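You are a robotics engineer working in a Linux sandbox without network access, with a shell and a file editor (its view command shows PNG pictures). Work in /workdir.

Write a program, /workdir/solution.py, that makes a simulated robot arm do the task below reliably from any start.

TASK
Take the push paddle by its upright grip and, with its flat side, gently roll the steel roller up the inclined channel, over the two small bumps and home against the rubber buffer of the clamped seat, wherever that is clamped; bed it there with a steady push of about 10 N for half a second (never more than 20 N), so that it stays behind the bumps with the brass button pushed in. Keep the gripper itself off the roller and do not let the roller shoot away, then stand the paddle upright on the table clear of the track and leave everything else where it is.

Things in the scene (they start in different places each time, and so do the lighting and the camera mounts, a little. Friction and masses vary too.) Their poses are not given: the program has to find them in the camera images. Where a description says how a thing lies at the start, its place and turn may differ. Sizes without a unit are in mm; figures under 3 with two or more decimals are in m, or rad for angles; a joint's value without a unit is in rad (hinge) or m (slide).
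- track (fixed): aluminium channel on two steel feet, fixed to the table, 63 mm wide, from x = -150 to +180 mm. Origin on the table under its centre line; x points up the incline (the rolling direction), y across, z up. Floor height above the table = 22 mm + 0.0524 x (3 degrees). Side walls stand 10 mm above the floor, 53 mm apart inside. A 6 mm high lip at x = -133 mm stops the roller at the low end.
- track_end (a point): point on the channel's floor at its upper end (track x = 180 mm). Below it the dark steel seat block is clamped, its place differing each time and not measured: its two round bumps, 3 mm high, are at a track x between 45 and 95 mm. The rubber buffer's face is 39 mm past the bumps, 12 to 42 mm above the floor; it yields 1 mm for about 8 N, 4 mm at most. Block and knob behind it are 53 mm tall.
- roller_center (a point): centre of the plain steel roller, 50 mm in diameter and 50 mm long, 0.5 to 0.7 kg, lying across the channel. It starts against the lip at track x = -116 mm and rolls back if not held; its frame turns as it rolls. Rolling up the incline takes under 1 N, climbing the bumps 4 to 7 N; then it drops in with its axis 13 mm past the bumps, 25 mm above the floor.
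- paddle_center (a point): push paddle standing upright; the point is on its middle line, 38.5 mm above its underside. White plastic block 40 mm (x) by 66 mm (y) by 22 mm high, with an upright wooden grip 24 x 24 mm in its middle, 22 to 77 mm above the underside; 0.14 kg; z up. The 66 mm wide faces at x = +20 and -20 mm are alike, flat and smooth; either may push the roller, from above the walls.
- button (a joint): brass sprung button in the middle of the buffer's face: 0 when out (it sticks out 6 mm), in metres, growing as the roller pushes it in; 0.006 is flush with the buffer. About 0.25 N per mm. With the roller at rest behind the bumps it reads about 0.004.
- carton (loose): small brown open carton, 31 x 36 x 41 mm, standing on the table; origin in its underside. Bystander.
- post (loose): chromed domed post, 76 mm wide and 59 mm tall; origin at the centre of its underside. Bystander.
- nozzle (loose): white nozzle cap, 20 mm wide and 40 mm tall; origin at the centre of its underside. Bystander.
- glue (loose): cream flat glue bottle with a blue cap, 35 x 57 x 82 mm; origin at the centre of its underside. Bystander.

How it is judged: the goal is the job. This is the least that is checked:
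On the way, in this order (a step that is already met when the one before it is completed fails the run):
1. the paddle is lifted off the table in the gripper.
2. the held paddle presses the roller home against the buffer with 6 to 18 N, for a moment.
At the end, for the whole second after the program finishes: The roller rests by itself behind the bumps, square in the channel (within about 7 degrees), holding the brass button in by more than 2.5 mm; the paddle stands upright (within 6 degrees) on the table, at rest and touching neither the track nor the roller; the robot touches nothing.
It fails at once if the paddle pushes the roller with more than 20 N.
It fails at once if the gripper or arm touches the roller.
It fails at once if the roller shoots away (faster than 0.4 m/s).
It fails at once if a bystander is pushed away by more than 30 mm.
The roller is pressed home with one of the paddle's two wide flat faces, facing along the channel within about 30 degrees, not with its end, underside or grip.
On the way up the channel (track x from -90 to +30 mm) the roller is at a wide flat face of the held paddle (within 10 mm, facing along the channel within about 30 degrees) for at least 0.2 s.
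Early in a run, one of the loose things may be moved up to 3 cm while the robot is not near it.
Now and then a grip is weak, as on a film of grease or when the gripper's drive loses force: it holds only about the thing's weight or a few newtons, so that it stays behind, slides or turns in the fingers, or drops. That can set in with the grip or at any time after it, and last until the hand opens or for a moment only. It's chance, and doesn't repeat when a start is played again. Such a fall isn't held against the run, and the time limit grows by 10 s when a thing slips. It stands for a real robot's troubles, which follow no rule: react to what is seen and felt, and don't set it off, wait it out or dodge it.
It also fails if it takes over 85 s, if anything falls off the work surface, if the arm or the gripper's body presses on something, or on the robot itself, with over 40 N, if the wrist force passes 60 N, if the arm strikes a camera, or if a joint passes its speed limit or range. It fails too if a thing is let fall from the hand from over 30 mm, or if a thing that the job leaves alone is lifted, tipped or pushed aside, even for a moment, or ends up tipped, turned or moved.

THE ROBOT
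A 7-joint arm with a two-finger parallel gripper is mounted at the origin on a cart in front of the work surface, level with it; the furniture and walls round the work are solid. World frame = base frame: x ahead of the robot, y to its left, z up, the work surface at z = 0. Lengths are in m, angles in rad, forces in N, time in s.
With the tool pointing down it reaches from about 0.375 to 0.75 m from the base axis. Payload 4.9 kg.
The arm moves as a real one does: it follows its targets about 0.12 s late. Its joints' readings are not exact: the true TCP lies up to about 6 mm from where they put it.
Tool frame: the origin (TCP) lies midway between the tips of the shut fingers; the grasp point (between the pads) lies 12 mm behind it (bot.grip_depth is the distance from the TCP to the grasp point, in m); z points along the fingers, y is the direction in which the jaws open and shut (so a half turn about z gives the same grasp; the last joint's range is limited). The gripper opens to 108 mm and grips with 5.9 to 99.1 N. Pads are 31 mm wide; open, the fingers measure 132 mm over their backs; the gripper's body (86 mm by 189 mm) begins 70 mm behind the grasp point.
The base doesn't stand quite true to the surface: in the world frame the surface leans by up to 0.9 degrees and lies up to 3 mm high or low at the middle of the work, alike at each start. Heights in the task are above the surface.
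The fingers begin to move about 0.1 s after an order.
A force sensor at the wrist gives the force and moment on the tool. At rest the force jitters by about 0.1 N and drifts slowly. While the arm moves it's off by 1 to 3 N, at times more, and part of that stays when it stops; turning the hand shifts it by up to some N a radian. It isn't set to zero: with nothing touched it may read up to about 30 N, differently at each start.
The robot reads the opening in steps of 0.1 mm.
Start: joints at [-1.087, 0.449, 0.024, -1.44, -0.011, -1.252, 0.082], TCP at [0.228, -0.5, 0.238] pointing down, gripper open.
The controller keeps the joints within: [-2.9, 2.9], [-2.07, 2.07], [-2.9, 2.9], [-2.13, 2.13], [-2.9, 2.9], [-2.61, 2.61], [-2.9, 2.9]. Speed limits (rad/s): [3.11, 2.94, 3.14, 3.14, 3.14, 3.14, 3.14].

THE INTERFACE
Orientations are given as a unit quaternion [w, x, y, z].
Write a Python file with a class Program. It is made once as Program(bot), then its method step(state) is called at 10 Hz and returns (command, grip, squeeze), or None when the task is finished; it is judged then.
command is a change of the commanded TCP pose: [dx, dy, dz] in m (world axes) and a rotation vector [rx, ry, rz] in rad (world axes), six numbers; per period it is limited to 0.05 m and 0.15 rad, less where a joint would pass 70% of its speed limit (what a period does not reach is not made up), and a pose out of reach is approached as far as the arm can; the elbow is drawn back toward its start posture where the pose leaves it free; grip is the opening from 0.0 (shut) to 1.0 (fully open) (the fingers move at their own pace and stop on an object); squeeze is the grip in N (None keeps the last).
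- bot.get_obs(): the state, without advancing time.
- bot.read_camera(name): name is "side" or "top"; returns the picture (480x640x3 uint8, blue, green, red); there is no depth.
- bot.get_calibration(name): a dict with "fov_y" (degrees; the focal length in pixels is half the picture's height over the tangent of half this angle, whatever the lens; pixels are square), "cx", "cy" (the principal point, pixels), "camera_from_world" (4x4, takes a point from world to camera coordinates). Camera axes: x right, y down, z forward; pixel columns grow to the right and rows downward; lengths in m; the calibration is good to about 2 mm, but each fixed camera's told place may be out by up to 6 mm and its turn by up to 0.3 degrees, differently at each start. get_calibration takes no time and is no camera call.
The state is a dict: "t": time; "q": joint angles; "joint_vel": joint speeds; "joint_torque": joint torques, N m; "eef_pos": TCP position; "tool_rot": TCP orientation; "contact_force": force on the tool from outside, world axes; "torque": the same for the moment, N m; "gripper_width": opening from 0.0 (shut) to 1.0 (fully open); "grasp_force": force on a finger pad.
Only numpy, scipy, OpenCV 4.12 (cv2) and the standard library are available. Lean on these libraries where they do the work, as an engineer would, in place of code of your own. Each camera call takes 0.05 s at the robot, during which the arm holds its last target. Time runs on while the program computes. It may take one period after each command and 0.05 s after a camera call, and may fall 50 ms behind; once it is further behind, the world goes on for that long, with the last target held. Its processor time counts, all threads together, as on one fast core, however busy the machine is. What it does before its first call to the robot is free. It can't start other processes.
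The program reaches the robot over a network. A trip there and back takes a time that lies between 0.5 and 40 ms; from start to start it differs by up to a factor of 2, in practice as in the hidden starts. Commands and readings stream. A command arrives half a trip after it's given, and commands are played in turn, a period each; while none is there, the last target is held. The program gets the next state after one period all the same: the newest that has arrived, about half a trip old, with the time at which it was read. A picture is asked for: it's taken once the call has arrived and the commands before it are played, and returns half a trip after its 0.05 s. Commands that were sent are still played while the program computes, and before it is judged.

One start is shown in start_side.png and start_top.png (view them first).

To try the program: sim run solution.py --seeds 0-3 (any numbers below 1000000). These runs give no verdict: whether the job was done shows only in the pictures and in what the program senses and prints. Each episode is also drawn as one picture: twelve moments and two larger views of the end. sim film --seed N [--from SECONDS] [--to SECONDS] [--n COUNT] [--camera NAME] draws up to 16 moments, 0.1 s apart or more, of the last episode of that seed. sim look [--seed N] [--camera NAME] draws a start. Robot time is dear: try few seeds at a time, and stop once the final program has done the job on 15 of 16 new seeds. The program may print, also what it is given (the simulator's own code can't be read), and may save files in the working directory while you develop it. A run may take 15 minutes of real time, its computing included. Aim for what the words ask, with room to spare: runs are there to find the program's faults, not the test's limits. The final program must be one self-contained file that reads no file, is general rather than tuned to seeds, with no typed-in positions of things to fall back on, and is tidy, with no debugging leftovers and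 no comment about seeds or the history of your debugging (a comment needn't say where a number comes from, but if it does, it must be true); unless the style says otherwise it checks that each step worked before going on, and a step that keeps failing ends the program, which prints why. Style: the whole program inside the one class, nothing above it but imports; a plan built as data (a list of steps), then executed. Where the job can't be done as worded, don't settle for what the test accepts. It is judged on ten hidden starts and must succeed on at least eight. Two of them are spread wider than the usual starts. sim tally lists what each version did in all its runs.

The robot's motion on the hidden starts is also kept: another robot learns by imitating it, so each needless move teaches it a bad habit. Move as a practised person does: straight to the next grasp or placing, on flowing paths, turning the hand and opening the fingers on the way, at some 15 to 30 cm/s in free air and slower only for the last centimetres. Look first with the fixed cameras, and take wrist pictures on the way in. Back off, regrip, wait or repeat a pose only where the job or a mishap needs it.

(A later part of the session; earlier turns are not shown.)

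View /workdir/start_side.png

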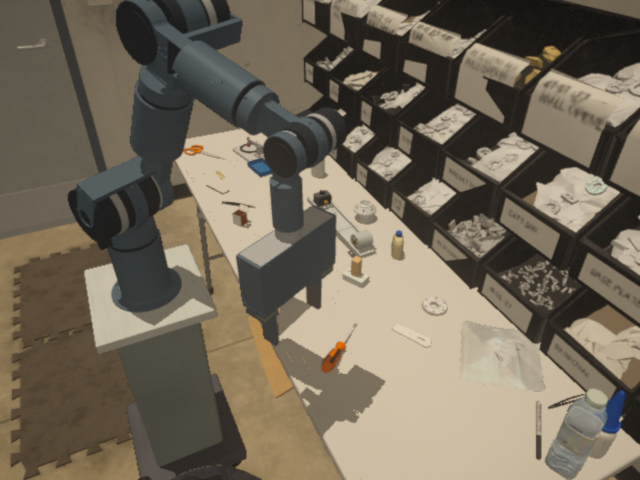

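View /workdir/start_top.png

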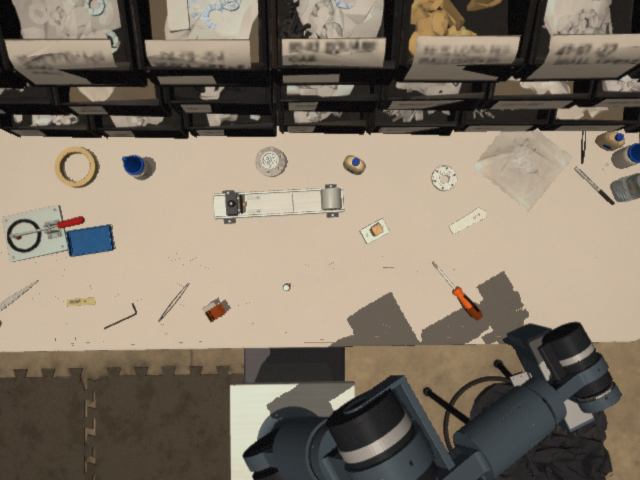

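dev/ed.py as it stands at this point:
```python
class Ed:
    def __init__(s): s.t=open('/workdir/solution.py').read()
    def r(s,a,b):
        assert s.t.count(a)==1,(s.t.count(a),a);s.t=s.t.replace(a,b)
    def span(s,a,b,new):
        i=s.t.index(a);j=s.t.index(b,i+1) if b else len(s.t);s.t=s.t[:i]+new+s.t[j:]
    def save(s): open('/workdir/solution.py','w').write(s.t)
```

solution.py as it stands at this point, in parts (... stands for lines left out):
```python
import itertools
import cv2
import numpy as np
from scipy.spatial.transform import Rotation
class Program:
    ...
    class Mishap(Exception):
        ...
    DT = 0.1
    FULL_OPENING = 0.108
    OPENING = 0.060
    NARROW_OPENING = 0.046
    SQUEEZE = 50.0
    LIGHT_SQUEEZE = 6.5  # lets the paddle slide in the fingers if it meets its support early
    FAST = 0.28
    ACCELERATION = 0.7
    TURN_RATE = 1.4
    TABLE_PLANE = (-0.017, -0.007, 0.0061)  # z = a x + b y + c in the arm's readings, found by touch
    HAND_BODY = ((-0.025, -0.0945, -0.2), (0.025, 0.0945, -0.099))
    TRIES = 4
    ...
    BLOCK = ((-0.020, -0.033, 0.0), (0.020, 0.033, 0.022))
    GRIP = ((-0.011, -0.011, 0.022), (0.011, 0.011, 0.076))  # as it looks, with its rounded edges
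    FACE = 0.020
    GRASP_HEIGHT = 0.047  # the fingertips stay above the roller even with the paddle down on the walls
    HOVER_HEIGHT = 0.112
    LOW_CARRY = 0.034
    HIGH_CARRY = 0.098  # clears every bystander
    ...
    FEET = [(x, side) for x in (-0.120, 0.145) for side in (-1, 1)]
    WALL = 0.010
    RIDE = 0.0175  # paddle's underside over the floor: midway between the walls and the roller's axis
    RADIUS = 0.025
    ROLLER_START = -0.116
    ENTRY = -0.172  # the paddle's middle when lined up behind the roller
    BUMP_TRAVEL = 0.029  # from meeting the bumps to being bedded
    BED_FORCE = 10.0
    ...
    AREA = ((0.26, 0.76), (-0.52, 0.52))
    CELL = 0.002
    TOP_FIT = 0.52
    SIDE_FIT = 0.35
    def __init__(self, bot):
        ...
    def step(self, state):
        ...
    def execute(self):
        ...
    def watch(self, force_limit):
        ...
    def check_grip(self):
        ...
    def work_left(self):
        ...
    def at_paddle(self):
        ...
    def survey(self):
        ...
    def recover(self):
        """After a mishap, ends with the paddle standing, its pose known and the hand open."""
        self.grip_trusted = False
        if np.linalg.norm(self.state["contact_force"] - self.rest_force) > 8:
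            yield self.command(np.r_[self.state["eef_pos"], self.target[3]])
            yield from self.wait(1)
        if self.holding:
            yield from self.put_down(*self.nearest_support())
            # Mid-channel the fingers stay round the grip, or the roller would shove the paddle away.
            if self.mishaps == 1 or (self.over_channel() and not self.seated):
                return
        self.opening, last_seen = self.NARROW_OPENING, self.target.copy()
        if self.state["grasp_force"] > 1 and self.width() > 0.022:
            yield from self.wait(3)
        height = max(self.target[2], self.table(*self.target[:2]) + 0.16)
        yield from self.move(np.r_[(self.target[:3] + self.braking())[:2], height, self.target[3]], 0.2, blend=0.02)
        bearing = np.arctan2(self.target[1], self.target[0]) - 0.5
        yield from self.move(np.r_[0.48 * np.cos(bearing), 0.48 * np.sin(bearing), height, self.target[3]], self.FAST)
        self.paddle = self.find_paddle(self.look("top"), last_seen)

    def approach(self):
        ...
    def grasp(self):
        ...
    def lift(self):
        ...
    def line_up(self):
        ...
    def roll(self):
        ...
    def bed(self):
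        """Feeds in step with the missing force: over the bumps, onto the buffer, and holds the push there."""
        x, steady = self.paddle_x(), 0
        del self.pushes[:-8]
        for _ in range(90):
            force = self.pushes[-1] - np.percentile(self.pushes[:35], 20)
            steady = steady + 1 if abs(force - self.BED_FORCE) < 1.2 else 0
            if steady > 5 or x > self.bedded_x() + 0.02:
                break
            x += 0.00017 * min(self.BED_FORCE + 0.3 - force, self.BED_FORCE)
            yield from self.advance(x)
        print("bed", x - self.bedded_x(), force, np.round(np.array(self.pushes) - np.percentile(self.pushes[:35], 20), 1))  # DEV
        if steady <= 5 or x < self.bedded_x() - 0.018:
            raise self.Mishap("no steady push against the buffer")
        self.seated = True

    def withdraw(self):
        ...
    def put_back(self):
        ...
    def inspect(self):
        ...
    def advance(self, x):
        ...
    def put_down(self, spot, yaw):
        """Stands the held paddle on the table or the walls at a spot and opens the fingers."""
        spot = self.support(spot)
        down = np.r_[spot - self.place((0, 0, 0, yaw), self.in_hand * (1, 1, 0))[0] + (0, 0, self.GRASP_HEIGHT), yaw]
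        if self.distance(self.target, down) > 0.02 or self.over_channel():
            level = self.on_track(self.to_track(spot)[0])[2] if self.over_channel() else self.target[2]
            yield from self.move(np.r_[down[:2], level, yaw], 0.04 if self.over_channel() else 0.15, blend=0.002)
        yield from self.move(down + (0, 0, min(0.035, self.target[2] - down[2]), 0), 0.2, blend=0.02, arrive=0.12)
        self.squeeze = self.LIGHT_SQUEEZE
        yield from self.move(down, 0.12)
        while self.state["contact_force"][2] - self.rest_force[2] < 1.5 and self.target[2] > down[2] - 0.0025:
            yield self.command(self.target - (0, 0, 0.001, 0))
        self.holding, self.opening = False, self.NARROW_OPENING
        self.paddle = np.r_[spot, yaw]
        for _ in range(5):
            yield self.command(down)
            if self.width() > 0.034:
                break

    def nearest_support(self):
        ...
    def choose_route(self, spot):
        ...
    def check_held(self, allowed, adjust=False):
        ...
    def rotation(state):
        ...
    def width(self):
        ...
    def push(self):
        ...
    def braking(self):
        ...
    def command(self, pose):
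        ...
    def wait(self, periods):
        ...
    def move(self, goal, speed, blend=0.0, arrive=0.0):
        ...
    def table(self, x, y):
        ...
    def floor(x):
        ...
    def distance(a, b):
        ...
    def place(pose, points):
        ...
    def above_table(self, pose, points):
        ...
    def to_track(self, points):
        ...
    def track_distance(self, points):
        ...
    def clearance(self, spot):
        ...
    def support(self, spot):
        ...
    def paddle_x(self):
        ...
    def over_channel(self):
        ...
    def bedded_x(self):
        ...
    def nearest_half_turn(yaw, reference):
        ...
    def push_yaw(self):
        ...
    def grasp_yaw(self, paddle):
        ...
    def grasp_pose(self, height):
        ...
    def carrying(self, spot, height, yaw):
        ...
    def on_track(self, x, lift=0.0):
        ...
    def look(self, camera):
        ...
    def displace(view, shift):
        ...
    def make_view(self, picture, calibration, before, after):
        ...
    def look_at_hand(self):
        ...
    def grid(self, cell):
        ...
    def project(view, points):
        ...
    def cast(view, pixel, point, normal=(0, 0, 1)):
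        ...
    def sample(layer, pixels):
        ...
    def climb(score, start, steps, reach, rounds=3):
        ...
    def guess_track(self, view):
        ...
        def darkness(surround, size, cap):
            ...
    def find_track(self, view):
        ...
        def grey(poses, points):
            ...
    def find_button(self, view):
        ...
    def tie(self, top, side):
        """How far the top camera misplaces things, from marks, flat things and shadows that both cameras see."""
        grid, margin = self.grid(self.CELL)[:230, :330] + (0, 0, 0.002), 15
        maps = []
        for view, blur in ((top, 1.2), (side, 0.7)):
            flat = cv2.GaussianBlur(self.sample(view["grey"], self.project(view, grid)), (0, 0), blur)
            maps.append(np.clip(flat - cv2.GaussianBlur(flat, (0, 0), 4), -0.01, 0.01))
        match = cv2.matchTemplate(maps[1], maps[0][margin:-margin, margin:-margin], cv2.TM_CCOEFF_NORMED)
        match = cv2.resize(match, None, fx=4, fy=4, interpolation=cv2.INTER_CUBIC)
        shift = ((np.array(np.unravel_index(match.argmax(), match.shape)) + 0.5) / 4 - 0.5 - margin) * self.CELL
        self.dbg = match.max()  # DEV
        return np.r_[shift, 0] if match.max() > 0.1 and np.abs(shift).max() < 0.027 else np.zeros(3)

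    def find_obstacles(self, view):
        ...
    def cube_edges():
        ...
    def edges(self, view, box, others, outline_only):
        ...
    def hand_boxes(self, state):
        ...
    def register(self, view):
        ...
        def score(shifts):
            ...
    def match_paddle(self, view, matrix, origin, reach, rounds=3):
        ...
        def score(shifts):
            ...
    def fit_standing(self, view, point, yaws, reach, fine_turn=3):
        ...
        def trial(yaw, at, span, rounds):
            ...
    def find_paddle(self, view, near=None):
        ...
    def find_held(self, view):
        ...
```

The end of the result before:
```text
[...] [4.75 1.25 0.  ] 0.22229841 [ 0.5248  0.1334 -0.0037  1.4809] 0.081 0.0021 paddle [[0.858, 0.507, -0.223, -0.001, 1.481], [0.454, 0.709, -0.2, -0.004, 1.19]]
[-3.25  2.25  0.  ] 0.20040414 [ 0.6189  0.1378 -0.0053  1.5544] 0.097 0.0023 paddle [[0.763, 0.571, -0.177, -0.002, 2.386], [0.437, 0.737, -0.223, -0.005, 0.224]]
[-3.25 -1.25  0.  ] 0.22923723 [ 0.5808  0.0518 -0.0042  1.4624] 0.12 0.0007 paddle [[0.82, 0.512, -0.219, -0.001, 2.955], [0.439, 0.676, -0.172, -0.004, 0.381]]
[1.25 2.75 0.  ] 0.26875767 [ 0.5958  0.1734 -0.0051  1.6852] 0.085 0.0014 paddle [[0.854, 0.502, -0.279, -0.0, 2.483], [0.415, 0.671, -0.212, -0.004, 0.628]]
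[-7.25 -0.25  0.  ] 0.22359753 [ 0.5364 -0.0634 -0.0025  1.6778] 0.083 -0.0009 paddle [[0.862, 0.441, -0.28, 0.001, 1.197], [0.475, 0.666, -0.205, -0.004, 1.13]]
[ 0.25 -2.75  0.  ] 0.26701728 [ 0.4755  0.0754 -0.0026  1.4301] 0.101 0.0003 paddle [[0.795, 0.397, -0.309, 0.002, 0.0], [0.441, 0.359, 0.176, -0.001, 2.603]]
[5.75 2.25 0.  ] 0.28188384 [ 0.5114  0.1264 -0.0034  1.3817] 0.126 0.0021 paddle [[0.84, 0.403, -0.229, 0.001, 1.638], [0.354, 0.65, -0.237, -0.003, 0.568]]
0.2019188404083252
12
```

```bash
cd /workdir; python3 - <<'E'
import sys;sys.path.insert(0,'dev')
from ed import Ed
e=Ed()
e.r("down + (0, 0, min(0.035, self.target[2] - down[2]), 0), 0.2, blend=0.02, arrive=0.12)","down, 0.2, blend=0.028)")
e.r("        yield from self.move(down, 0.12)\n","        yield from self.move(down, 0.15)\n")
e.r('''            # Mid-channel the fingers stay round the grip, or the roller would shove the paddle away.
            if self.mishaps == 1 or (self.over_channel() and not self.seated):
                return
''','''            if self.mishaps == 1:
                return
            if self.over_channel() and not self.seated:
                # The fingers stay round the grip, or the roller could shove the paddle down the channel.
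                self.opening = self.OPENING
                yield from self.wait(2)
                return
''')
e.r('''        bearing = np.arctan2(self.target[1], self.target[0]) - 0.5
''','''        # Swing aside, out of the top camera's way.
        self.opening, bearing = self.OPENING, np.arctan2(self.target[1], self.target[0]) - 0.5
''')
e.r('''        self.paddle = self.find_paddle(self.look("top"), last_seen)
''','''        self.paddle = self.find_paddle(self.look("top"), last_seen)
        self.opening = self.NARROW_OPENING
''')
e.r("        grid, margin = self.grid(self.CELL)[:230, :330] + (0, 0, 0.002), 15\n","        margin = 15\n        grid = self.grid(self.CELL)[:230, :330] + (0, 0, 0.002)  # the part nearer the side camera, short of the bins\n")
e.r('''        self.seated = True
''','''        print(f"{self.state['t']:.1f} s, bed: held {force:.1f} N against the buffer")
        self.seated = True
''')
e.save()
E
cp solution.py dev/v_dev.py; sed -i '/# DEV$/d' solution.py; awk 'length>120{print FILENAME":"NR": "length}' solution.py; cat solution.py | sed -n 1,400p
```

```bash
cd /workdir; sed -n '400,$p' solution.py
```

```text
solution.py:341: 122
solution.py:567: 127
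solution.py:569: 126
solution.py:588: 127
solution.py:589: 129
solution.py:592: 123
solution.py:596: 123
solution.py:671: 122
solution.py:701: 121
import itertools

import cv2
import numpy as np
from scipy.spatial.transform import Rotation


class Program:
    """Rolls the steel roller home with the push paddle, then stands the paddle back where it was.

    A pose is (x, y, z, yaw). The hand points down and its jaws close along its yaw, which is also the
    way the held paddle faces. Steps are generators that yield one command a period.
    """

    class Mishap(Exception):
        """A step did not work; the text says how."""

    # Robot.
    DT = 0.1
    FULL_OPENING = 0.108
    OPENING = 0.060
    NARROW_OPENING = 0.046
    SQUEEZE = 50.0
    LIGHT_SQUEEZE = 6.5  # lets the paddle slide in the fingers if it meets its support early
    FAST = 0.28
    ACCELERATION = 0.7
    TURN_RATE = 1.4
    TABLE_PLANE = (-0.017, -0.007, 0.0061)  # z = a x + b y + c in the arm's readings, found by touch
    HAND_BODY = ((-0.025, -0.0945, -0.2), (0.025, 0.0945, -0.099))
    TRIES = 4

    # Paddle; heights are over its underside or its support.
    BLOCK = ((-0.020, -0.033, 0.0), (0.020, 0.033, 0.022))
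    GRIP = ((-0.011, -0.011, 0.022), (0.011, 0.011, 0.076))  # as it looks, with its rounded edges
    FACE = 0.020
    GRASP_HEIGHT = 0.047  # the fingertips stay above the roller even with the paddle down on the walls
    HOVER_HEIGHT = 0.112
    LOW_CARRY = 0.034
    HIGH_CARRY = 0.098  # clears every bystander

    # Track, in its own frame.
    FEET = [(x, side) for x in (-0.120, 0.145) for side in (-1, 1)]
    WALL = 0.010
    RIDE = 0.0175  # paddle's underside over the floor: midway between the walls and the roller's axis
    RADIUS = 0.025
    ROLLER_START = -0.116
    ENTRY = -0.172  # the paddle's middle when lined up behind the roller
    BUMP_TRAVEL = 0.029  # from meeting the bumps to being bedded
    BED_FORCE = 10.0

    # Vision: the part of the table that is searched, and the least scores that count as the paddle.
    AREA = ((0.26, 0.76), (-0.52, 0.52))
    CELL = 0.002
    TOP_FIT = 0.52
    SIDE_FIT = 0.35

    def __init__(self, bot):
        self.bot = bot
        # Name, action, when it is needed, wrist force that stops it, step to go on from after a mishap.
        self.plan = [
            ("survey", self.survey, lambda: True, None, "survey"),
            ("recover", self.recover, lambda: self.mishaps > 0, 45, "recover"),
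            ("approach", self.approach, lambda: self.work_left() and not self.at_paddle(), 30, "recover"),
            ("grasp", self.grasp, self.work_left, 30, "recover"),
            ("lift", self.lift, self.work_left, 30, "recover"),
            ("line up", self.line_up, lambda: not self.seated and not self.over_channel(), 12, "recover"),
            ("roll", self.roll, lambda: not self.seated, 12, "recover"),
            ("bed", self.bed, lambda: not self.seated, 18, "recover"),
            ("withdraw", self.withdraw, lambda: self.holding and self.over_channel(), 18, "recover"),
            ("put back", self.put_back, lambda: self.holding, 40, "recover"),
            ("inspect", self.inspect, lambda: True, None, "recover"),
        ]
        self.cube = self.cube_edges()
        self.runner = self.execute()
        self.state = self.target = self.aim = self.rest_force = None
        self.track = self.buffer = self.button = self.side_centre = None
        self.obstacles = self.paddle = self.home = self.route = None
        self.velocity = np.zeros(3)
        self.in_hand = np.array([0.0, 0.0, -self.GRASP_HEIGHT])
        self.opening, self.squeeze = self.OPENING, self.SQUEEZE
        self.top_error = np.zeros(3)
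        self.holding = self.grip_trusted = self.seated = False
        self.mishaps = 0  # since the paddle was last seen well held
        self.pushes = []

    def step(self, state):
        self.state = state
        return next(self.runner, None)

    def execute(self):
        """Runs the plan, watching grip and wrist force in every period."""
        self.aim = self.rotation(self.state)
        jaws = self.aim.apply((0, 1, 0))
        self.target = np.r_[self.state["eef_pos"], np.arctan2(jaws[1], jaws[0])]
        self.rest_force = np.array(self.state["contact_force"])
        names = [entry[0] for entry in self.plan]
        failures = dict.fromkeys(names, 0)
        index = 0
        while index < len(self.plan):
            name, action, needed, force_limit, resume = self.plan[index]
            index += 1
            try:
                for command in action() if needed() else ():
                    yield command
                    if force_limit:
                        self.watch(force_limit)
            except self.Mishap as why:
                failures[name] += 1
                print(f"{self.state['t']:.1f} s, {name}: {why}")
                if failures[name] == self.TRIES:
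                    print(f"Giving up: '{name}' failed {self.TRIES} times.")
                    return
                self.mishaps += resume == "recover"
                index = names.index(resume)
        print("Done: the roller is bedded and the paddle stands on the table.")

    def watch(self, force_limit):
        if np.linalg.norm(self.state["contact_force"] - self.rest_force) > force_limit:
            raise self.Mishap("the hand met something")
        if self.holding:
            self.check_grip()

    def check_grip(self):
        if self.width() < 0.022:
            self.holding = False
            raise self.Mishap("the paddle is not between the fingers")
        if not self.grip_trusted:
            return
        if self.width() > 0.027:
            raise self.Mishap("the paddle is askew in the fingers")
        if self.state["grasp_force"] < 0.4 * self.squeeze:
            raise self.Mishap("the grip has lost its force")

    def work_left(self):
        return not self.seated or self.track_distance(self.paddle) < 0.045

    def at_paddle(self):
        return self.target[2] < self.paddle[2] + self.GRIP[1][2]

    # ------------------------------------------------------------------ steps

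    def survey(self):
        """Finds track, paddle and bystanders in the top camera, after tying it to the arm by the side camera."""
        self.top_error = np.zeros(3)
        view, side = self.look("top"), self.look_at_hand()
        self.top_error, self.side_centre = self.tie(view, side), side["c"]
        self.displace(view, self.top_error)
        self.track, self.buffer = self.find_track(view)
        self.button = self.find_button(view)
        self.paddle = self.find_paddle(view)
        spots = self.find_obstacles(view)
        self.obstacles = spots[(self.distance(spots, self.paddle) > 0.054) & (self.track_distance(spots) > 0.014)]
        yield from ()

    def recover(self):
        """After a mishap, ends with the paddle standing, its pose known and the hand open."""
        self.grip_trusted = False
        if np.linalg.norm(self.state["contact_force"] - self.rest_force) > 8:
            yield self.command(np.r_[self.state["eef_pos"], self.target[3]])
            yield from self.wait(1)
        if self.holding:
            yield from self.put_down(*self.nearest_support())
            if self.mishaps == 1:
                return
            if self.over_channel() and not self.seated:
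                # The fingers stay round the grip, or the roller could shove the paddle down the channel.
                self.opening = self.OPENING
                yield from self.wait(2)
                return
        self.opening, last_seen = self.NARROW_OPENING, self.target.copy()
        if self.state["grasp_force"] > 1 and self.width() > 0.022:
            yield from self.wait(3)
        height = max(self.target[2], self.table(*self.target[:2]) + 0.16)
        yield from self.move(np.r_[(self.target[:3] + self.braking())[:2], height, self.target[3]], 0.2, blend=0.02)
        # Swing aside, out of the top camera's way.
        self.opening, bearing = self.OPENING, np.arctan2(self.target[1], self.target[0]) - 0.5
        yield from self.move(np.r_[0.48 * np.cos(bearing), 0.48 * np.sin(bearing), height, self.target[3]], self.FAST)
        self.paddle = self.find_paddle(self.look("top"), last_seen)
        self.opening = self.NARROW_OPENING

    def approach(self):
        """Flies to the paddle and takes a last look at it from above it, in case it has been moved."""
        yield from self.move(self.grasp_pose(self.HOVER_HEIGHT), self.FAST, blend=0.008)
        view, point = self.look_at_hand(), self.paddle[:3]
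        # Here, near the work, the hand shows the cameras' error better than it did at the start.
        drift = self.cast(view, self.project(view, point) + self.side_centre - view["c"], point) - point
        for points in (point, self.track[:3], self.obstacles, self.top_error):
            points += drift
        self.side_centre = view["c"]
        score, *pose = self.fit_standing(view, point, [self.paddle[3]], 15, fine_turn=0)
        if score > self.SIDE_FIT:
            self.paddle = np.array(pose)
        elif not self.mishaps:
            raise self.Mishap("the paddle is not where it was")

    def grasp(self):
        """Takes the grip by the two sides that lie along the pushing faces."""
        if self.home is None:
            self.home = self.paddle.copy()
        if not self.at_paddle():
            yield from self.move(self.grasp_pose(0.092), 0.15, blend=0.010, arrive=0.05)
        self.rest_force = np.array(self.state["contact_force"])
        yield from self.move(self.grasp_pose(self.GRASP_HEIGHT), 0.15, blend=0.010)
        self.opening, self.squeeze = 0.0, self.SQUEEZE
        yield from self.move(self.grasp_pose(self.GRASP_HEIGHT), 0.15)
        for _ in range(8):
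            if self.state["grasp_force"] > 0.8 * self.SQUEEZE and self.width() < 0.025:
                break
            yield from self.wait(1)
        self.in_hand = np.array([0.0, 0.0, -self.GRASP_HEIGHT])
        self.holding, self.grip_trusted = self.width() < 0.027, True
        self.check_grip()

    def lift(self):
        """Lifts the paddle off its support and sees that it came along."""
        if self.over_channel():
            yield from self.move(self.on_track(self.paddle_x(), 0.004), 0.1)
        else:
            self.route = self.choose_route(self.paddle)
            yield from self.move(self.target + (0, 0, 0.028, 0), 0.15, blend=0.003)
        self.check_held(0.008)

    def line_up(self):
        """Carries the paddle to just behind the roller, turning it on the way."""
        gate, height = self.route
        if height == self.HIGH_CARRY:
            yield from self.move(self.carrying(self.paddle, height, self.target[3]), self.FAST, blend=0.025)
        yield from self.move(self.carrying(gate, height, self.push_yaw()), self.FAST, blend=0.012,
                             arrive=0.08 if height == self.LOW_CARRY else 0.0)
        yield from self.move(self.on_track(self.ENTRY), 0.15, blend=0.003)
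        self.check_held(0.006, adjust=True)

    def roll(self):
        """Meets the roller softly and rolls it up to just short of the bumps."""
        met = self.ROLLER_START - self.RADIUS - self.FACE + 0.010
        end = self.bedded_x() - self.BUMP_TRAVEL - 0.006
        x, speed, self.pushes = self.paddle_x(), 0.01, [self.push()]
        while x < end:
            # Braking harder than the incline does would let the roller run ahead.
            speed = min(0.04 if x < met else 0.10, speed + 0.03, np.sqrt(0.017 ** 2 + 2 * 0.15 * (end - x)))
            x += speed * self.DT
            yield from self.advance(x)

    def bed(self):
        """Feeds in step with the missing force: over the bumps, onto the buffer, and holds the push there."""
        x, steady = self.paddle_x(), 0
        del self.pushes[:-8]
        for _ in range(90):
            force = self.pushes[-1] - np.percentile(self.pushes[:35], 20)
            steady = steady + 1 if abs(force - self.BED_FORCE) < 1.2 else 0
            if steady > 5 or x > self.bedded_x() + 0.02:
                break
            x += 0.00017 * min(self.BED_FORCE + 0.3 - force, self.BED_FORCE)
            yield from self.advance(x)
        if steady <= 5 or x < self.bedded_x() - 0.018:
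            raise self.Mishap("no steady push against the buffer")
        print(f"{self.state['t']:.1f} s, bed: held {force:.1f} N against the buffer")
        self.seated = True

    def withdraw(self):
        """Backs down the channel, where a slipping paddle would land on both walls."""
        yield from self.move(self.on_track(self.paddle_x() - 0.025, 0.006), 0.15, blend=0.015, arrive=0.15)
        yield from self.move(self.on_track(self.ENTRY, 0.006), 0.22, blend=0.135)
        self.check_held(0.007)

    def put_back(self):
        """Stands the paddle where it was found, turning it back only if room there is tight."""
        gate, height = self.choose_route(self.home)
        yaw = self.target[3] if self.clearance(self.home) > 0.062 else self.grasp_yaw(self.home)
        if height == self.LOW_CARRY and self.over_channel():
            yield from self.move(self.on_track(self.ENTRY, 0.006), 0.22, blend=0.035, arrive=0.15)
            if self.to_track(self.home)[0] > self.ENTRY:
                yield from self.move(self.carrying(gate, height, self.target[3]), 0.22, blend=0.03, arrive=0.15)
        else:
            height, ahead = self.HIGH_CARRY, self.target[:3] + 2 * self.braking()
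            yield from self.move(self.carrying(ahead, height, self.target[3]), self.FAST, blend=0.025)
        yield from self.move(self.carrying(self.home, height, yaw), self.FAST, blend=0.015)
        yield from self.put_down(self.home, yaw)

    def inspect(self):
        """Lifts the hand away and sees that the button is pushed in and the paddle stands."""
        button = self.find_button(self.look("top"))
        clear = np.r_[self.target[:2], max(self.target[2], self.paddle[2] + self.HOVER_HEIGHT), self.target[3]]
        yield from self.move(clear, 0.2)
        if None not in (button, self.button) and button - self.button < 0.003:
            self.seated = False
            raise self.Mishap("the button is not pushed in")
        if self.distance(self.target, self.paddle) < 0.02:
            score = self.fit_standing(self.look_at_hand(), self.paddle[:3], [self.paddle[3]], 5, fine_turn=0)[0]
            if score < self.SIDE_FIT:
                raise self.Mishap("the paddle does not stand where it was put")

    # --------------------------------------------------------- parts of steps

    def advance(self, x):
        """One period of pushing. A paddle that has sunk onto the walls is eased off them."""
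        if self.state["contact_force"][2] - self.rest_force[2] > 5:
            self.in_hand[2] = max(self.in_hand[2] - 0.0004, -self.GRASP_HEIGHT - 0.005)
        yield self.command(self.on_track(x))
        self.pushes.append(self.push())

    def put_down(self, spot, yaw):
        """Stands the held paddle on the table or the walls at a spot and opens the fingers."""
        spot = self.support(spot)
        down = np.r_[spot - self.place((0, 0, 0, yaw), self.in_hand * (1, 1, 0))[0] + (0, 0, self.GRASP_HEIGHT), yaw]
        if self.distance(self.target, down) > 0.02 or self.over_channel():
            level = self.on_track(self.to_track(spot)[0])[2] if self.over_channel() else self.target[2]
            yield from self.move(np.r_[down[:2], level, yaw], 0.04 if self.over_channel() else 0.15, blend=0.002)
        yield from self.move(down, 0.2, blend=0.028)
        self.squeeze = self.LIGHT_SQUEEZE
        yield from self.move(down, 0.15)
        while self.state["contact_force"][2] - self.rest_force[2] < 1.5 and self.target[2] > down[2] - 0.0025:
            yield self.command(self.target - (0, 0, 0.001, 0))
        self.holding, self.opening = False, self.NARROW_OPENING
        self.paddle = np.r_[spot, yaw]
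        for _ in range(5):
            yield self.command(down)
            if self.width() > 0.034:
                break

    def nearest_support(self):
        """A free spot close by for the held paddle, and the yaw to stand it at."""
        here = self.place(self.target, self.in_hand)[0] + self.braking()
        if self.over_channel():
            x = np.clip(self.to_track(here)[0], -0.132, self.bedded_x() - self.BUMP_TRAVEL - 0.008)
            return self.place(self.track, (x, 0, 0))[0], self.push_yaw()
        if self.clearance(here) > 0.05:
            return here, self.target[3]
        behind = self.place(self.track, (self.ENTRY - 0.014, 0, 0))[0]
        if self.distance(here, behind) < self.distance(here, self.home):
            return behind, self.push_yaw()
        return self.home, self.grasp_yaw(self.home)

    def choose_route(self, spot):
        """The way between a spot and the entry: (point at which the paddle is square, carrying height)."""
        entry = np.array([self.ENTRY, 0.0])
        away = np.minimum(self.to_track(spot) - entry, (0, np.inf))
        gate = entry + (-0.008, 0) + away * 0.05 / max(np.linalg.norm(away), 0.05)
        gate, entry = self.place(self.track, [(*gate, 0), (*entry, 0)])
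        way = np.r_[np.linspace(spot[:3], gate, 40), np.linspace(gate, entry, 8)]
        roller = self.place(self.track, [(self.ROLLER_START - x, y, 0) for x in (-0.025, 0.025) for y in (-0.025, 0.025)])
        if (self.distance(way[:, None], self.obstacles).min(initial=1) < 0.054
                or self.distance(way[:30, None], roller).min() < min(0.045, self.distance(spot, roller).min() - 0.01)):
            return entry, self.HIGH_CARRY
        return gate, self.LOW_CARRY

    def check_held(self, allowed, adjust=False):
        """Sees whether the paddle has slid or turned in the fingers; small shifts can be allowed for."""
        score, offset, turn = self.find_held(self.look_at_hand())
        if score < self.SIDE_FIT:
            raise self.Mishap("the paddle does not show in the hand")
        if abs(offset[2] + self.GRASP_HEIGHT) > allowed or abs(turn) > 0.12:
            raise self.Mishap("the paddle has slipped in the fingers")
        self.mishaps = 0
        if adjust:
            slid = offset[2] + self.GRASP_HEIGHT
            self.in_hand = offset - (0, 0, np.clip(slid, -0.002, 0.002))  # a smaller slide is below the camera's grain

    # ----------------------------------------------------------------- motion

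    @staticmethod
    def rotation(state):
        return Rotation.from_quat(state["tool_rot"], scalar_first=True)

    def width(self):
        return self.state["gripper_width"] * self.FULL_OPENING

    def push(self):
        """The wrist's force reading against the rolling direction."""
        return -self.state["contact_force"][:2] @ np.array([np.cos(self.track[3]), np.sin(self.track[3])])

    def braking(self):
        """How far the hand runs on if it stops now."""
        return self.velocity * np.linalg.norm(self.velocity) / (2 * self.ACCELERATION)

    def command(self, pose):
        """The command that takes the hand to a pose in one period."""
        aim = Rotation.from_euler("xz", (np.pi, pose[3] + np.pi / 2))
        shift, turn = pose[:3] - self.target[:3], (aim * self.aim.inv()).as_rotvec()
        self.target, self.aim, self.velocity = np.array(pose), aim, shift / self.DT
        return np.r_[shift, turn], self.opening / self.FULL_OPENING, self.squeeze

    def wait(self, periods):
        for _ in range(periods):
            yield self.command(self.target)

    def move(self, goal, speed, blend=0.0, arrive=0.0):
        """Steers to the goal with limited acceleration; hands over, still moving, within `blend` of it."""
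        brake, gain, most = 0.7 * self.ACCELERATION, self.ACCELERATION * self.DT, self.TURN_RATE * self.DT
        while True:
            way, turn = goal[:3] - self.target[:3], goal[3] - self.target[3]
            distance = np.linalg.norm(way) + 1e-9
            if distance < blend + 1e-4 and abs(turn) < 5 * blend + 1e-3:
                return
            half = brake * self.DT / 2
            pace = min(speed, np.sqrt((half + arrive) ** 2 + 2 * brake * distance) - half,
                       distance / max(abs(turn) / self.TURN_RATE, self.DT))
            heading = way / distance
            along = self.velocity @ heading
            across = self.velocity - along * heading
```

```text
            across = self.velocity - along * heading
            if distance > 0.004:  # sideways speed is shed first, so that corners are not overshot
                across *= max(0.0, 1 - gain / (np.linalg.norm(across) + 1e-9))
                pace = np.clip(pace, along - 1.3 * gain, along + (0.6 * gain if across.any() else gain))
            shift = (pace * heading + across * (distance > 0.004)) * self.DT
            share = min(1.0, 1.3 * np.linalg.norm(shift) / distance) if distance > 0.004 else 1.0
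            yield self.command(self.target + np.r_[shift, np.clip(turn * share, -most, most)])

    # --------------------------------------------------------------- geometry

    def table(self, x, y):
        a, b, c = self.TABLE_PLANE
        return a * x + b * y + c

    @staticmethod
    def floor(x):
        return 0.022 + 0.0524 * x

    @staticmethod
    def distance(a, b):
        """Horizontal distance."""
        return np.linalg.norm(a[..., :2] - b[..., :2], axis=-1)

    @staticmethod
    def place(pose, points):
        """Points given in the frame of a pose (or of each of several poses), in the world."""
        pose = np.asarray(pose, float)[..., None, :]
        cos, sin = np.cos(pose[..., 3]), np.sin(pose[..., 3])
        x, y, z = np.atleast_2d(points).T
        return np.stack([cos * x - sin * y, sin * x + cos * y, z + 0 * cos], -1) + pose[..., :3]

    def above_table(self, pose, points):
        """Like `place`, with heights counted from the leaning table."""
        world = self.place(np.asarray(pose) * (1, 1, 0, 1), points)
        world[..., 2] += self.table(world[..., 0], world[..., 1])
        return world

    def to_track(self, points):
        cos, sin = np.cos(self.track[3]), np.sin(self.track[3])
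        return (points[..., :2] - self.track[:2]) @ np.array([[cos, -sin], [sin, cos]])

    def track_distance(self, points):
        local = self.to_track(points)
        return np.linalg.norm(local - np.clip(local, (-0.150, -0.043), (0.180, 0.043)), axis=-1)

    def clearance(self, spot):
        return min(self.track_distance(spot), self.distance(self.obstacles, spot).min(initial=1))

    def support(self, spot):
        """The point under a spot on which the paddle would stand: on the walls or on the table."""
        walls = self.floor(self.to_track(spot)[0]) + self.WALL if self.track_distance(spot) == 0 else 0
        return np.r_[spot[:2], self.table(*spot[:2]) + walls]

    def paddle_x(self):
        return self.to_track(self.place(self.target, self.in_hand)[0])[0]

    def over_channel(self):
        return self.paddle_x() > -0.145 and abs(self.to_track(self.target)[1]) < 0.025

    def bedded_x(self):
        return self.buffer - 2 * self.RADIUS - self.FACE + 0.004

    @staticmethod
    def nearest_half_turn(yaw, reference):
        return reference + (yaw - reference + np.pi / 2) % np.pi - np.pi / 2

    def push_yaw(self):
        """Of the two yaws along the track, the one nearer the middle of the last joint's range."""
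        return self.nearest_half_turn(self.track[3], -np.pi / 2)

    def grasp_yaw(self, paddle):
        """Of the two yaws that fit, the one that needs less turning, leaning toward the hand's start."""
        return self.nearest_half_turn(paddle[3], self.push_yaw() - 0.3)

    def grasp_pose(self, height):
        return np.r_[self.paddle[:3] + (0, 0, height), self.grasp_yaw(self.paddle)]

    def carrying(self, spot, height, yaw):
        """The hand's pose that holds the paddle at a height over the table at a spot."""
        return np.r_[self.place((*spot[:2], self.table(*spot[:2]) + height, yaw), -self.in_hand)[0], yaw]

    def on_track(self, x, lift=0.0):
        """The hand's pose that holds the paddle at pushing height over track x."""
        spot = self.place(self.track, (x, 0, 0))[0]
        return self.carrying(spot, self.floor(x + self.FACE) + self.RIDE + lift, self.push_yaw())

    # ----------------------------------------------------------------- vision

    def look(self, camera):
        picture = self.bot.read_camera(camera)
        view = self.make_view(picture, self.bot.get_calibration(camera), self.state, self.bot.get_obs())
        if camera == "top":
            self.displace(view, self.top_error)
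        else:
            view["block_share"] = 0.2  # from the side the white block is often lost in the hand's shadow
        return view

    @staticmethod
    def displace(view, shift):
        view["eye"], view["t"] = view["eye"] + shift, view["t"] - view["R"] @ shift

    def make_view(self, picture, calibration, before, after):
        """A picture's calibration, the hand's state when it was taken, and colour layers relative to the table."""
        share = np.clip(1 - 0.05 / max(after["t"] - before["t"], 0.05), 0, 1)
        moment = dict(before, eef_pos=before["eef_pos"] + share * (after["eef_pos"] - before["eef_pos"]))
        matrix = np.asarray(calibration["camera_from_world"])
        view = {"R": matrix[:3, :3], "t": matrix[:3, 3], "eye": -matrix[:3, :3].T @ matrix[:3, 3],
                "f": picture.shape[0] / 2 / np.tan(np.radians(calibration["fov_y"]) / 2),
                "c": np.array([calibration["cx"], calibration["cy"]]), "state": moment, "block_share": 0.5}
        black, white = np.percentile(picture[::4, ::4], (1, 90)).astype(np.float32)  # haze lifts the black
        log = np.log(np.maximum(picture - black, 0) + 0.1 * (white - black))
        bench = self.sample(log, self.project(view, self.grid(10 * self.CELL))).reshape(-1, 3)
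        bench = bench[bench.sum(1) >= np.median(bench.sum(1))]
        view["log"] = cv2.subtract(log, (*np.median(bench, 0).tolist(), 0))
        blue, green, red = cv2.split(view["log"])
        view["grey"] = cv2.GaussianBlur((blue + green + red) / 3, (0, 0), 0.6)
        view["yellow"] = (red + green) / 2 - blue
        view["wood"] = np.clip((view["yellow"] - 0.05) / 0.25, 0, 1) * np.clip((0.5 - red + green) / 0.2, 0, 1)
        return view

    def look_at_hand(self):
        view = self.look("side")
        self.register(view)
        return view

    def grid(self, cell):
        x, y = np.meshgrid(*(np.arange(*span, cell) for span in self.AREA), indexing="ij")
        return np.stack([x, y, self.table(x, y)], -1)

    @staticmethod
    def project(view, points):
        local = points @ view["R"].T + view["t"]
        return local[..., :2] / local[..., 2:] * view["f"] + view["c"]

    @staticmethod
    def cast(view, pixel, point, normal=(0, 0, 1)):
        """Where a pixel's ray meets the plane through a point."""
        ray = view["R"].T @ np.r_[(pixel - view["c"]) / view["f"], 1]
        return view["eye"] + ray * ((point - view["eye"]) @ normal) / (ray @ normal)

    @staticmethod
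    def sample(layer, pixels):
        rows = pixels.reshape(-1, pixels.shape[-2], 2).astype(np.float32)
        values = cv2.remap(layer, rows, None, cv2.INTER_LINEAR, borderMode=cv2.BORDER_REPLICATE)
        return values.reshape(pixels.shape[:-1] + layer.shape[2:])

    @staticmethod
    def climb(score, start, steps, reach, rounds=3):
        """Coarse-to-fine grid search; `score` rates many trials at once. Returns the best and its score."""
        best, steps = np.asarray(start, float), np.asarray(steps, float)
        for _ in range(rounds):
            axes = [np.arange(-reach, reach + 1) * step if step else [0] for step in steps]
            trials = best + np.stack(np.meshgrid(*axes), -1).reshape(-1, len(steps))
            scores = score(trials)
            best, steps, reach = trials[scores.argmax()], steps / 2, 2
        return best, scores.max()

    def guess_track(self, view):
        """Rough poses at which four dark feet, a dark seat and a grey roller lie as on the track."""
        grid = self.grid(self.CELL)
        flat = self.sample(view["grey"], self.project(view, grid))

        def darkness(surround, size, cap):
            depth = cv2.morphologyEx(flat, cv2.MORPH_BLACKHAT, np.ones((surround, surround)))
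            return np.minimum(cv2.dilate(cv2.blur(depth, (size, size)), np.ones((3, 3))) / cap, 1)

        pad, (rows, columns) = 50, grid[::2, ::2].shape[:2]
        foot, seat, roller = (np.pad(darkness(*kind)[::2, ::2], pad) for kind in ((13, 5, 0.35), (37, 17, 0.8), (37, 21, 0.3)))
        layers = [foot] * 4 + [cv2.dilate(seat, np.ones((7, 7))), roller, -seat, -seat]
        marks = [(x, 0.038 * side, 0) for x, side in self.FEET] + [(x, 0, 0) for x in (0.135, self.ROLLER_START, -0.05, 0.01)]
        found = []
        for yaw in np.radians(np.arange(-180, 180, 1.5)):
            cells = np.round(self.place((0, 0, 0, yaw), marks)[:, :2] / (2 * self.CELL)).astype(int) + pad
            score = sum(layer[i:i + rows, j:j + columns] for layer, (i, j) in zip(layers, cells))
            i, j = np.unravel_index(score.argmax(), score.shape)
            found.append((score[i, j], *grid[2 * i, 2 * j], yaw))
        guesses = [guess[1:] for guess in sorted(found, reverse=True)[:6]]
        # The feet look the same from the other end.
        return guesses + [(*self.place(guess, (0.025, 0, 0))[0], guess[3] + np.pi) for guess in guesses[:3]]

    def find_track(self, view):
        """The track's pose and the track x of the buffer's face."""
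        def grey(poses, points):
            return self.sample(view["grey"], self.project(view, self.above_table(poses, points)))

        # Outlines that are darker inside, as (x, y, z, outward x, outward y): the feet and the roller.
        axis = self.floor(self.ROLLER_START) + self.RADIUS
        rim = [(x + d, 0.043 * side, 0.004, 0, side) for x, side in self.FEET for d in np.linspace(-0.012, 0.012, 4)]
        rim += [(x + 0.015 * end, y * side, 0.004, end, 0) for x, side in self.FEET for end in (-1, 1) for y in (0.038, 0.041)]
        rim += [(self.ROLLER_START + self.RADIUS * end, y, axis, end, 0) for end in (-1, 1) for y in np.linspace(-0.02, 0.02, 5)]
        inner, outer = ([(x + d * nx, y + d * ny, z) for x, y, z, nx, ny in rim] for d in (-0.0025, 0.0025))
        places = np.arange(0.078, 0.140, 0.001)
        front, rubber, block = ([(x + d, y, self.floor(x) + 0.042) for x in places for y in (-0.017, -0.012, 0.012, 0.017)]
                                for d in (-0.003, 0.003, 0.040))
        fits = []
        for guess in self.guess_track(view):
            pose, contrast = self.climb(lambda poses: np.clip(grey(poses, outer) - grey(poses, inner), -0.2, 0.5).mean(-1),
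                                        guess, (0.003, 0.003, 0, 0.012), 3, rounds=4)
            seat = (grey(pose, front) - grey(pose, rubber) - 0.5 * grey(pose, block)).reshape(len(places), -1).mean(1)
            fits.append((contrast * max(seat.max(), 0), places[seat.argmax()], *pose))
        score, buffer, *pose = max(fits)
        if score < 0.06:
            raise self.Mishap("the track is not to be seen")
        return np.array(pose), buffer

    def find_button(self, view):
        """The track x of the brass seen at the buffer, or None. Pushed in, the button shows behind the rubber."""
        places = self.buffer + np.arange(-0.012, 0.024, 0.001)
        points = [(x, y, self.floor(x) + 0.03) for x in places for y in np.linspace(-0.008, 0.008, 7)]
        yellow = self.sample(view["yellow"], self.project(view, self.above_table(self.track, points)))
        brass = np.maximum(yellow - np.median(yellow) - 0.15, 0).reshape(len(places), -1).max(1)
        return np.average(places, weights=brass) if brass.max() > 0.05 else None

    def tie(self, top, side):
        """How far the top camera misplaces things, from marks, flat things and shadows that both cameras see."""
        margin = 15
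        grid = self.grid(self.CELL)[:230, :330] + (0, 0, 0.002)  # the part nearer the side camera, short of the bins
        maps = []
        for view, blur in ((top, 1.2), (side, 0.7)):
            flat = cv2.GaussianBlur(self.sample(view["grey"], self.project(view, grid)), (0, 0), blur)
            maps.append(np.clip(flat - cv2.GaussianBlur(flat, (0, 0), 4), -0.01, 0.01))
        match = cv2.matchTemplate(maps[1], maps[0][margin:-margin, margin:-margin], cv2.TM_CCOEFF_NORMED)
        match = cv2.resize(match, None, fx=4, fy=4, interpolation=cv2.INTER_CUBIC)
        shift = ((np.array(np.unravel_index(match.argmax(), match.shape)) + 0.5) / 4 - 0.5 - margin) * self.CELL
        return np.r_[shift, 0] if match.max() > 0.1 and np.abs(shift).max() < 0.027 else np.zeros(3)

    def find_obstacles(self, view):
        """Table points (x, y) covered by something coloured or finely patterned; shadows are neither."""
        blue, _, red = cv2.split(view["log"])
        lines = cv2.morphologyEx(view["grey"], cv2.MORPH_BLACKHAT, np.ones((5, 5))) > 0.04
        busy = (cv2.blur(lines.astype(np.float32), (11, 11)) > 0.22) | (cv2.blur(np.abs(red - blue), (3, 3)) > 0.3)
        grid = self.grid(2 * self.CELL)
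        covered = self.sample(busy.astype(np.float32), self.project(view, grid + (0, 0, 0.03))) > 0.5
        covered = cv2.morphologyEx(covered.astype(np.uint8), cv2.MORPH_OPEN, np.ones((3, 3)))
        _, labels, stats, _ = cv2.connectedComponentsWithStats(covered)
        return grid[(covered > 0) & (stats[labels, cv2.CC_STAT_AREA] >= 20)]

    @staticmethod
    def cube_edges():
        """Points along a unit cube's edges, with each one's direction and its two faces."""
        points, directions, faces = [], [], []
        for axis, u, v, t in itertools.product(range(3), (0, 1), (0, 1), np.linspace(0.08, 0.92, 8)):
            points.append(np.roll((t, u, v), axis))
            directions.append(np.eye(3)[axis])
            faces.append(((axis + 1) % 3 + 3 * u, (axis + 2) % 3 + 3 * v))
        return np.array(points), np.array(directions), np.array(faces)

    def edges(self, view, box, others, outline_only):
        """Pixels, outward normals and weights of the edges of a box that the other boxes leave in sight.

        A box is (rotation matrix, origin, low corner, high corner).
        """
        matrix, origin, low, high = box
        unit, directions, faces = self.cube
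        eye, size = (view["eye"] - origin) @ matrix, np.subtract(high, low)
        facing = np.r_[eye < low, eye > high][faces].sum(1)
        keep = facing == 1 if outline_only else facing >= 1
        points = (low + unit * size) @ matrix.T + origin
        for other_matrix, other_origin, other_low, other_high in others:
            start, ray = (points - other_origin) @ other_matrix, (view["eye"] - points) @ other_matrix + 1e-9
            hits = (np.array([other_low, other_high])[:, None] - start) / ray
            keep &= hits.max(0).min(1) < np.maximum(hits.min(0).max(1), 1e-3)
        pixels = self.project(view, points[keep])
        along = self.project(view, points[keep] + (directions[keep] * size) @ matrix.T / 8) - pixels
        lengths = np.linalg.norm(along, axis=1) + 1e-9
        normals = along[:, ::-1] * (1, -1) / lengths[:, None]
        centre = self.project(view, matrix @ (low + size / 2) + origin)
        normals *= np.sign(((pixels - centre) * normals).sum(1))[:, None]
        return pixels, normals, lengths

    def hand_boxes(self, state):
        frame, half = (self.rotation(state).as_matrix(), state["eef_pos"]), state["gripper_width"] * self.FULL_OPENING / 2
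        return [(*frame, *self.HAND_BODY)] + [
            (*frame, (-0.014, y, -0.09), (0.014, y + 0.012, -0.002)) for y in (half, -half - 0.012)]

    def register(self, view):
        """Shifts the view's calibration so that the dark hand appears where the arm says it is."""
        boxes = self.hand_boxes(view["state"])
        parts = [self.edges(view, box, boxes[:k] + boxes[k + 1:], True) for k, box in enumerate(boxes)]
        pixels, normals, weights = map(np.concatenate, zip(*parts))
        weights = weights * (normals[:, 1] > -0.3)

        def score(shifts):
            inside, outside = (self.sample(view["grey"], pixels + d * normals + shifts[:, None]) for d in (-1.2, 1.2))
            return np.clip(outside - inside, -0.3, 0.8) @ weights / weights.sum()

        view["c"] = view["c"] + self.climb(score, (0, 0), (1, 1), 12)[0]

    def match_paddle(self, view, matrix, origin, reach, rounds=3):
        """Slides a paddle's picture up to `reach` pixels; returns the best score and its origin's pixel."""
        hand = self.hand_boxes(view["state"])
        block, grip = (matrix, origin, *self.BLOCK), (matrix, origin, *self.GRIP)
        rim, rim_normals, rim_weights = self.edges(view, block, hand + [grip], False)
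        wood, wood_normals, wood_weights = self.edges(view, grip, hand, True)
        pixel = self.project(view, origin)
        if len(rim) < 12 or len(wood) < 6:
            return 0.0, pixel

        def score(shifts):
            a, b, c = (self.sample(view["log"], rim + d * rim_normals + shifts[:, None]) for d in (-1.2, 0, 1.2))
            sharp = np.minimum((np.abs(a - b) + np.abs(c - b)) @ np.ones(3, np.float32) / 0.6, 1)
            inside, outside = (self.sample(view["wood"], wood + d * wood_normals + shifts[:, None]) for d in (-1.1, 1.1))
            return (view["block_share"] * np.average(sharp, 1, rim_weights)
                    + (1 - view["block_share"]) * np.average(inside - outside, 1, wood_weights))

        shift, best = self.climb(score, (0, 0), (1, 1), reach, rounds)
        return best, pixel + shift

    def fit_standing(self, view, point, yaws, reach, fine_turn=3):
        """The best (score, x, y, z, yaw) of an upright paddle near a point."""
        def trial(yaw, at, span, rounds):
            score, pixel = self.match_paddle(view, Rotation.from_euler("z", yaw).as_matrix(), at, span, rounds)
            return (score, *self.cast(view, pixel, at), yaw)

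        _, *point, yaw = max(trial(yaw, point, reach, 1) for yaw in yaws)
        return max(trial(yaw + turn, np.array(point), 1, 3) for turn in 0.03 * np.arange(-fine_turn, fine_turn + 1))

    def find_paddle(self, view, near=None):
        """The pose of the standing paddle: the wood-coloured spot (near a point, if given) that fits it best."""
        grid = self.grid(2 * self.CELL)
        wood = self.sample(view["wood"], self.project(view, grid + (0, 0, 0.06)))
        blobs = cv2.blur(wood, (5, 5)) - cv2.blur(wood, (17, 17))
        if near is not None:
            blobs *= self.distance(grid, near) < 0.2
        peaks = np.argwhere((blobs == cv2.dilate(blobs, np.ones((11, 11)))) & (blobs > 0.15))
        peaks = sorted(map(tuple, peaks), key=lambda cell: -blobs[cell])[:4]
        fits = [self.fit_standing(view, grid[cell], np.radians(np.arange(0, 180, 9)), 3) for cell in peaks]
        score, *pose = max(fits, default=(0,))
        if score < self.TOP_FIT:
            raise self.Mishap("no upright paddle is to be seen")
        point = np.array(pose[:3])
        pixel = self.project(view, point)
        for _ in range(2):  # it may be standing on the walls
            point = self.cast(view, pixel, self.support(point))
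        return np.r_[self.support(point), pose[3]]

    def find_held(self, view):
        """The held paddle's fit, the place of its underside in the hand, and its turn between the pads."""
        state = view["state"]
        frame = self.rotation(state) * Rotation.from_euler("xz", (np.pi, np.pi / 2))
        expected = state["eef_pos"] + frame.apply(self.in_hand)
        point = self.cast(view, self.match_paddle(view, frame.as_matrix(), expected, 12, 1)[1], expected, view["R"][2])
        fits = [(*self.match_paddle(view, (frame * Rotation.from_euler("x", turn)).as_matrix(), point, 2), turn)
                for turn in np.linspace(-0.2, 0.2, 5)]
        score, pixel, turn = max(fits, key=lambda fit: fit[0] - 0.4 * abs(fit[2]))
        # The jaws centre the grip, so it can only have slid sideways or, more likely, down.
        slides = np.array([(0, 0.004, 0), (0, 0, 0.012)])
        origin = self.project(view, expected)
        effect = (self.project(view, expected + frame.apply(slides)) - origin).T
        amounts = np.linalg.solve(effect.T @ effect + 0.2 * np.eye(2), effect.T @ (pixel - origin))
        return score, self.in_hand + amounts @ slides, turn
```

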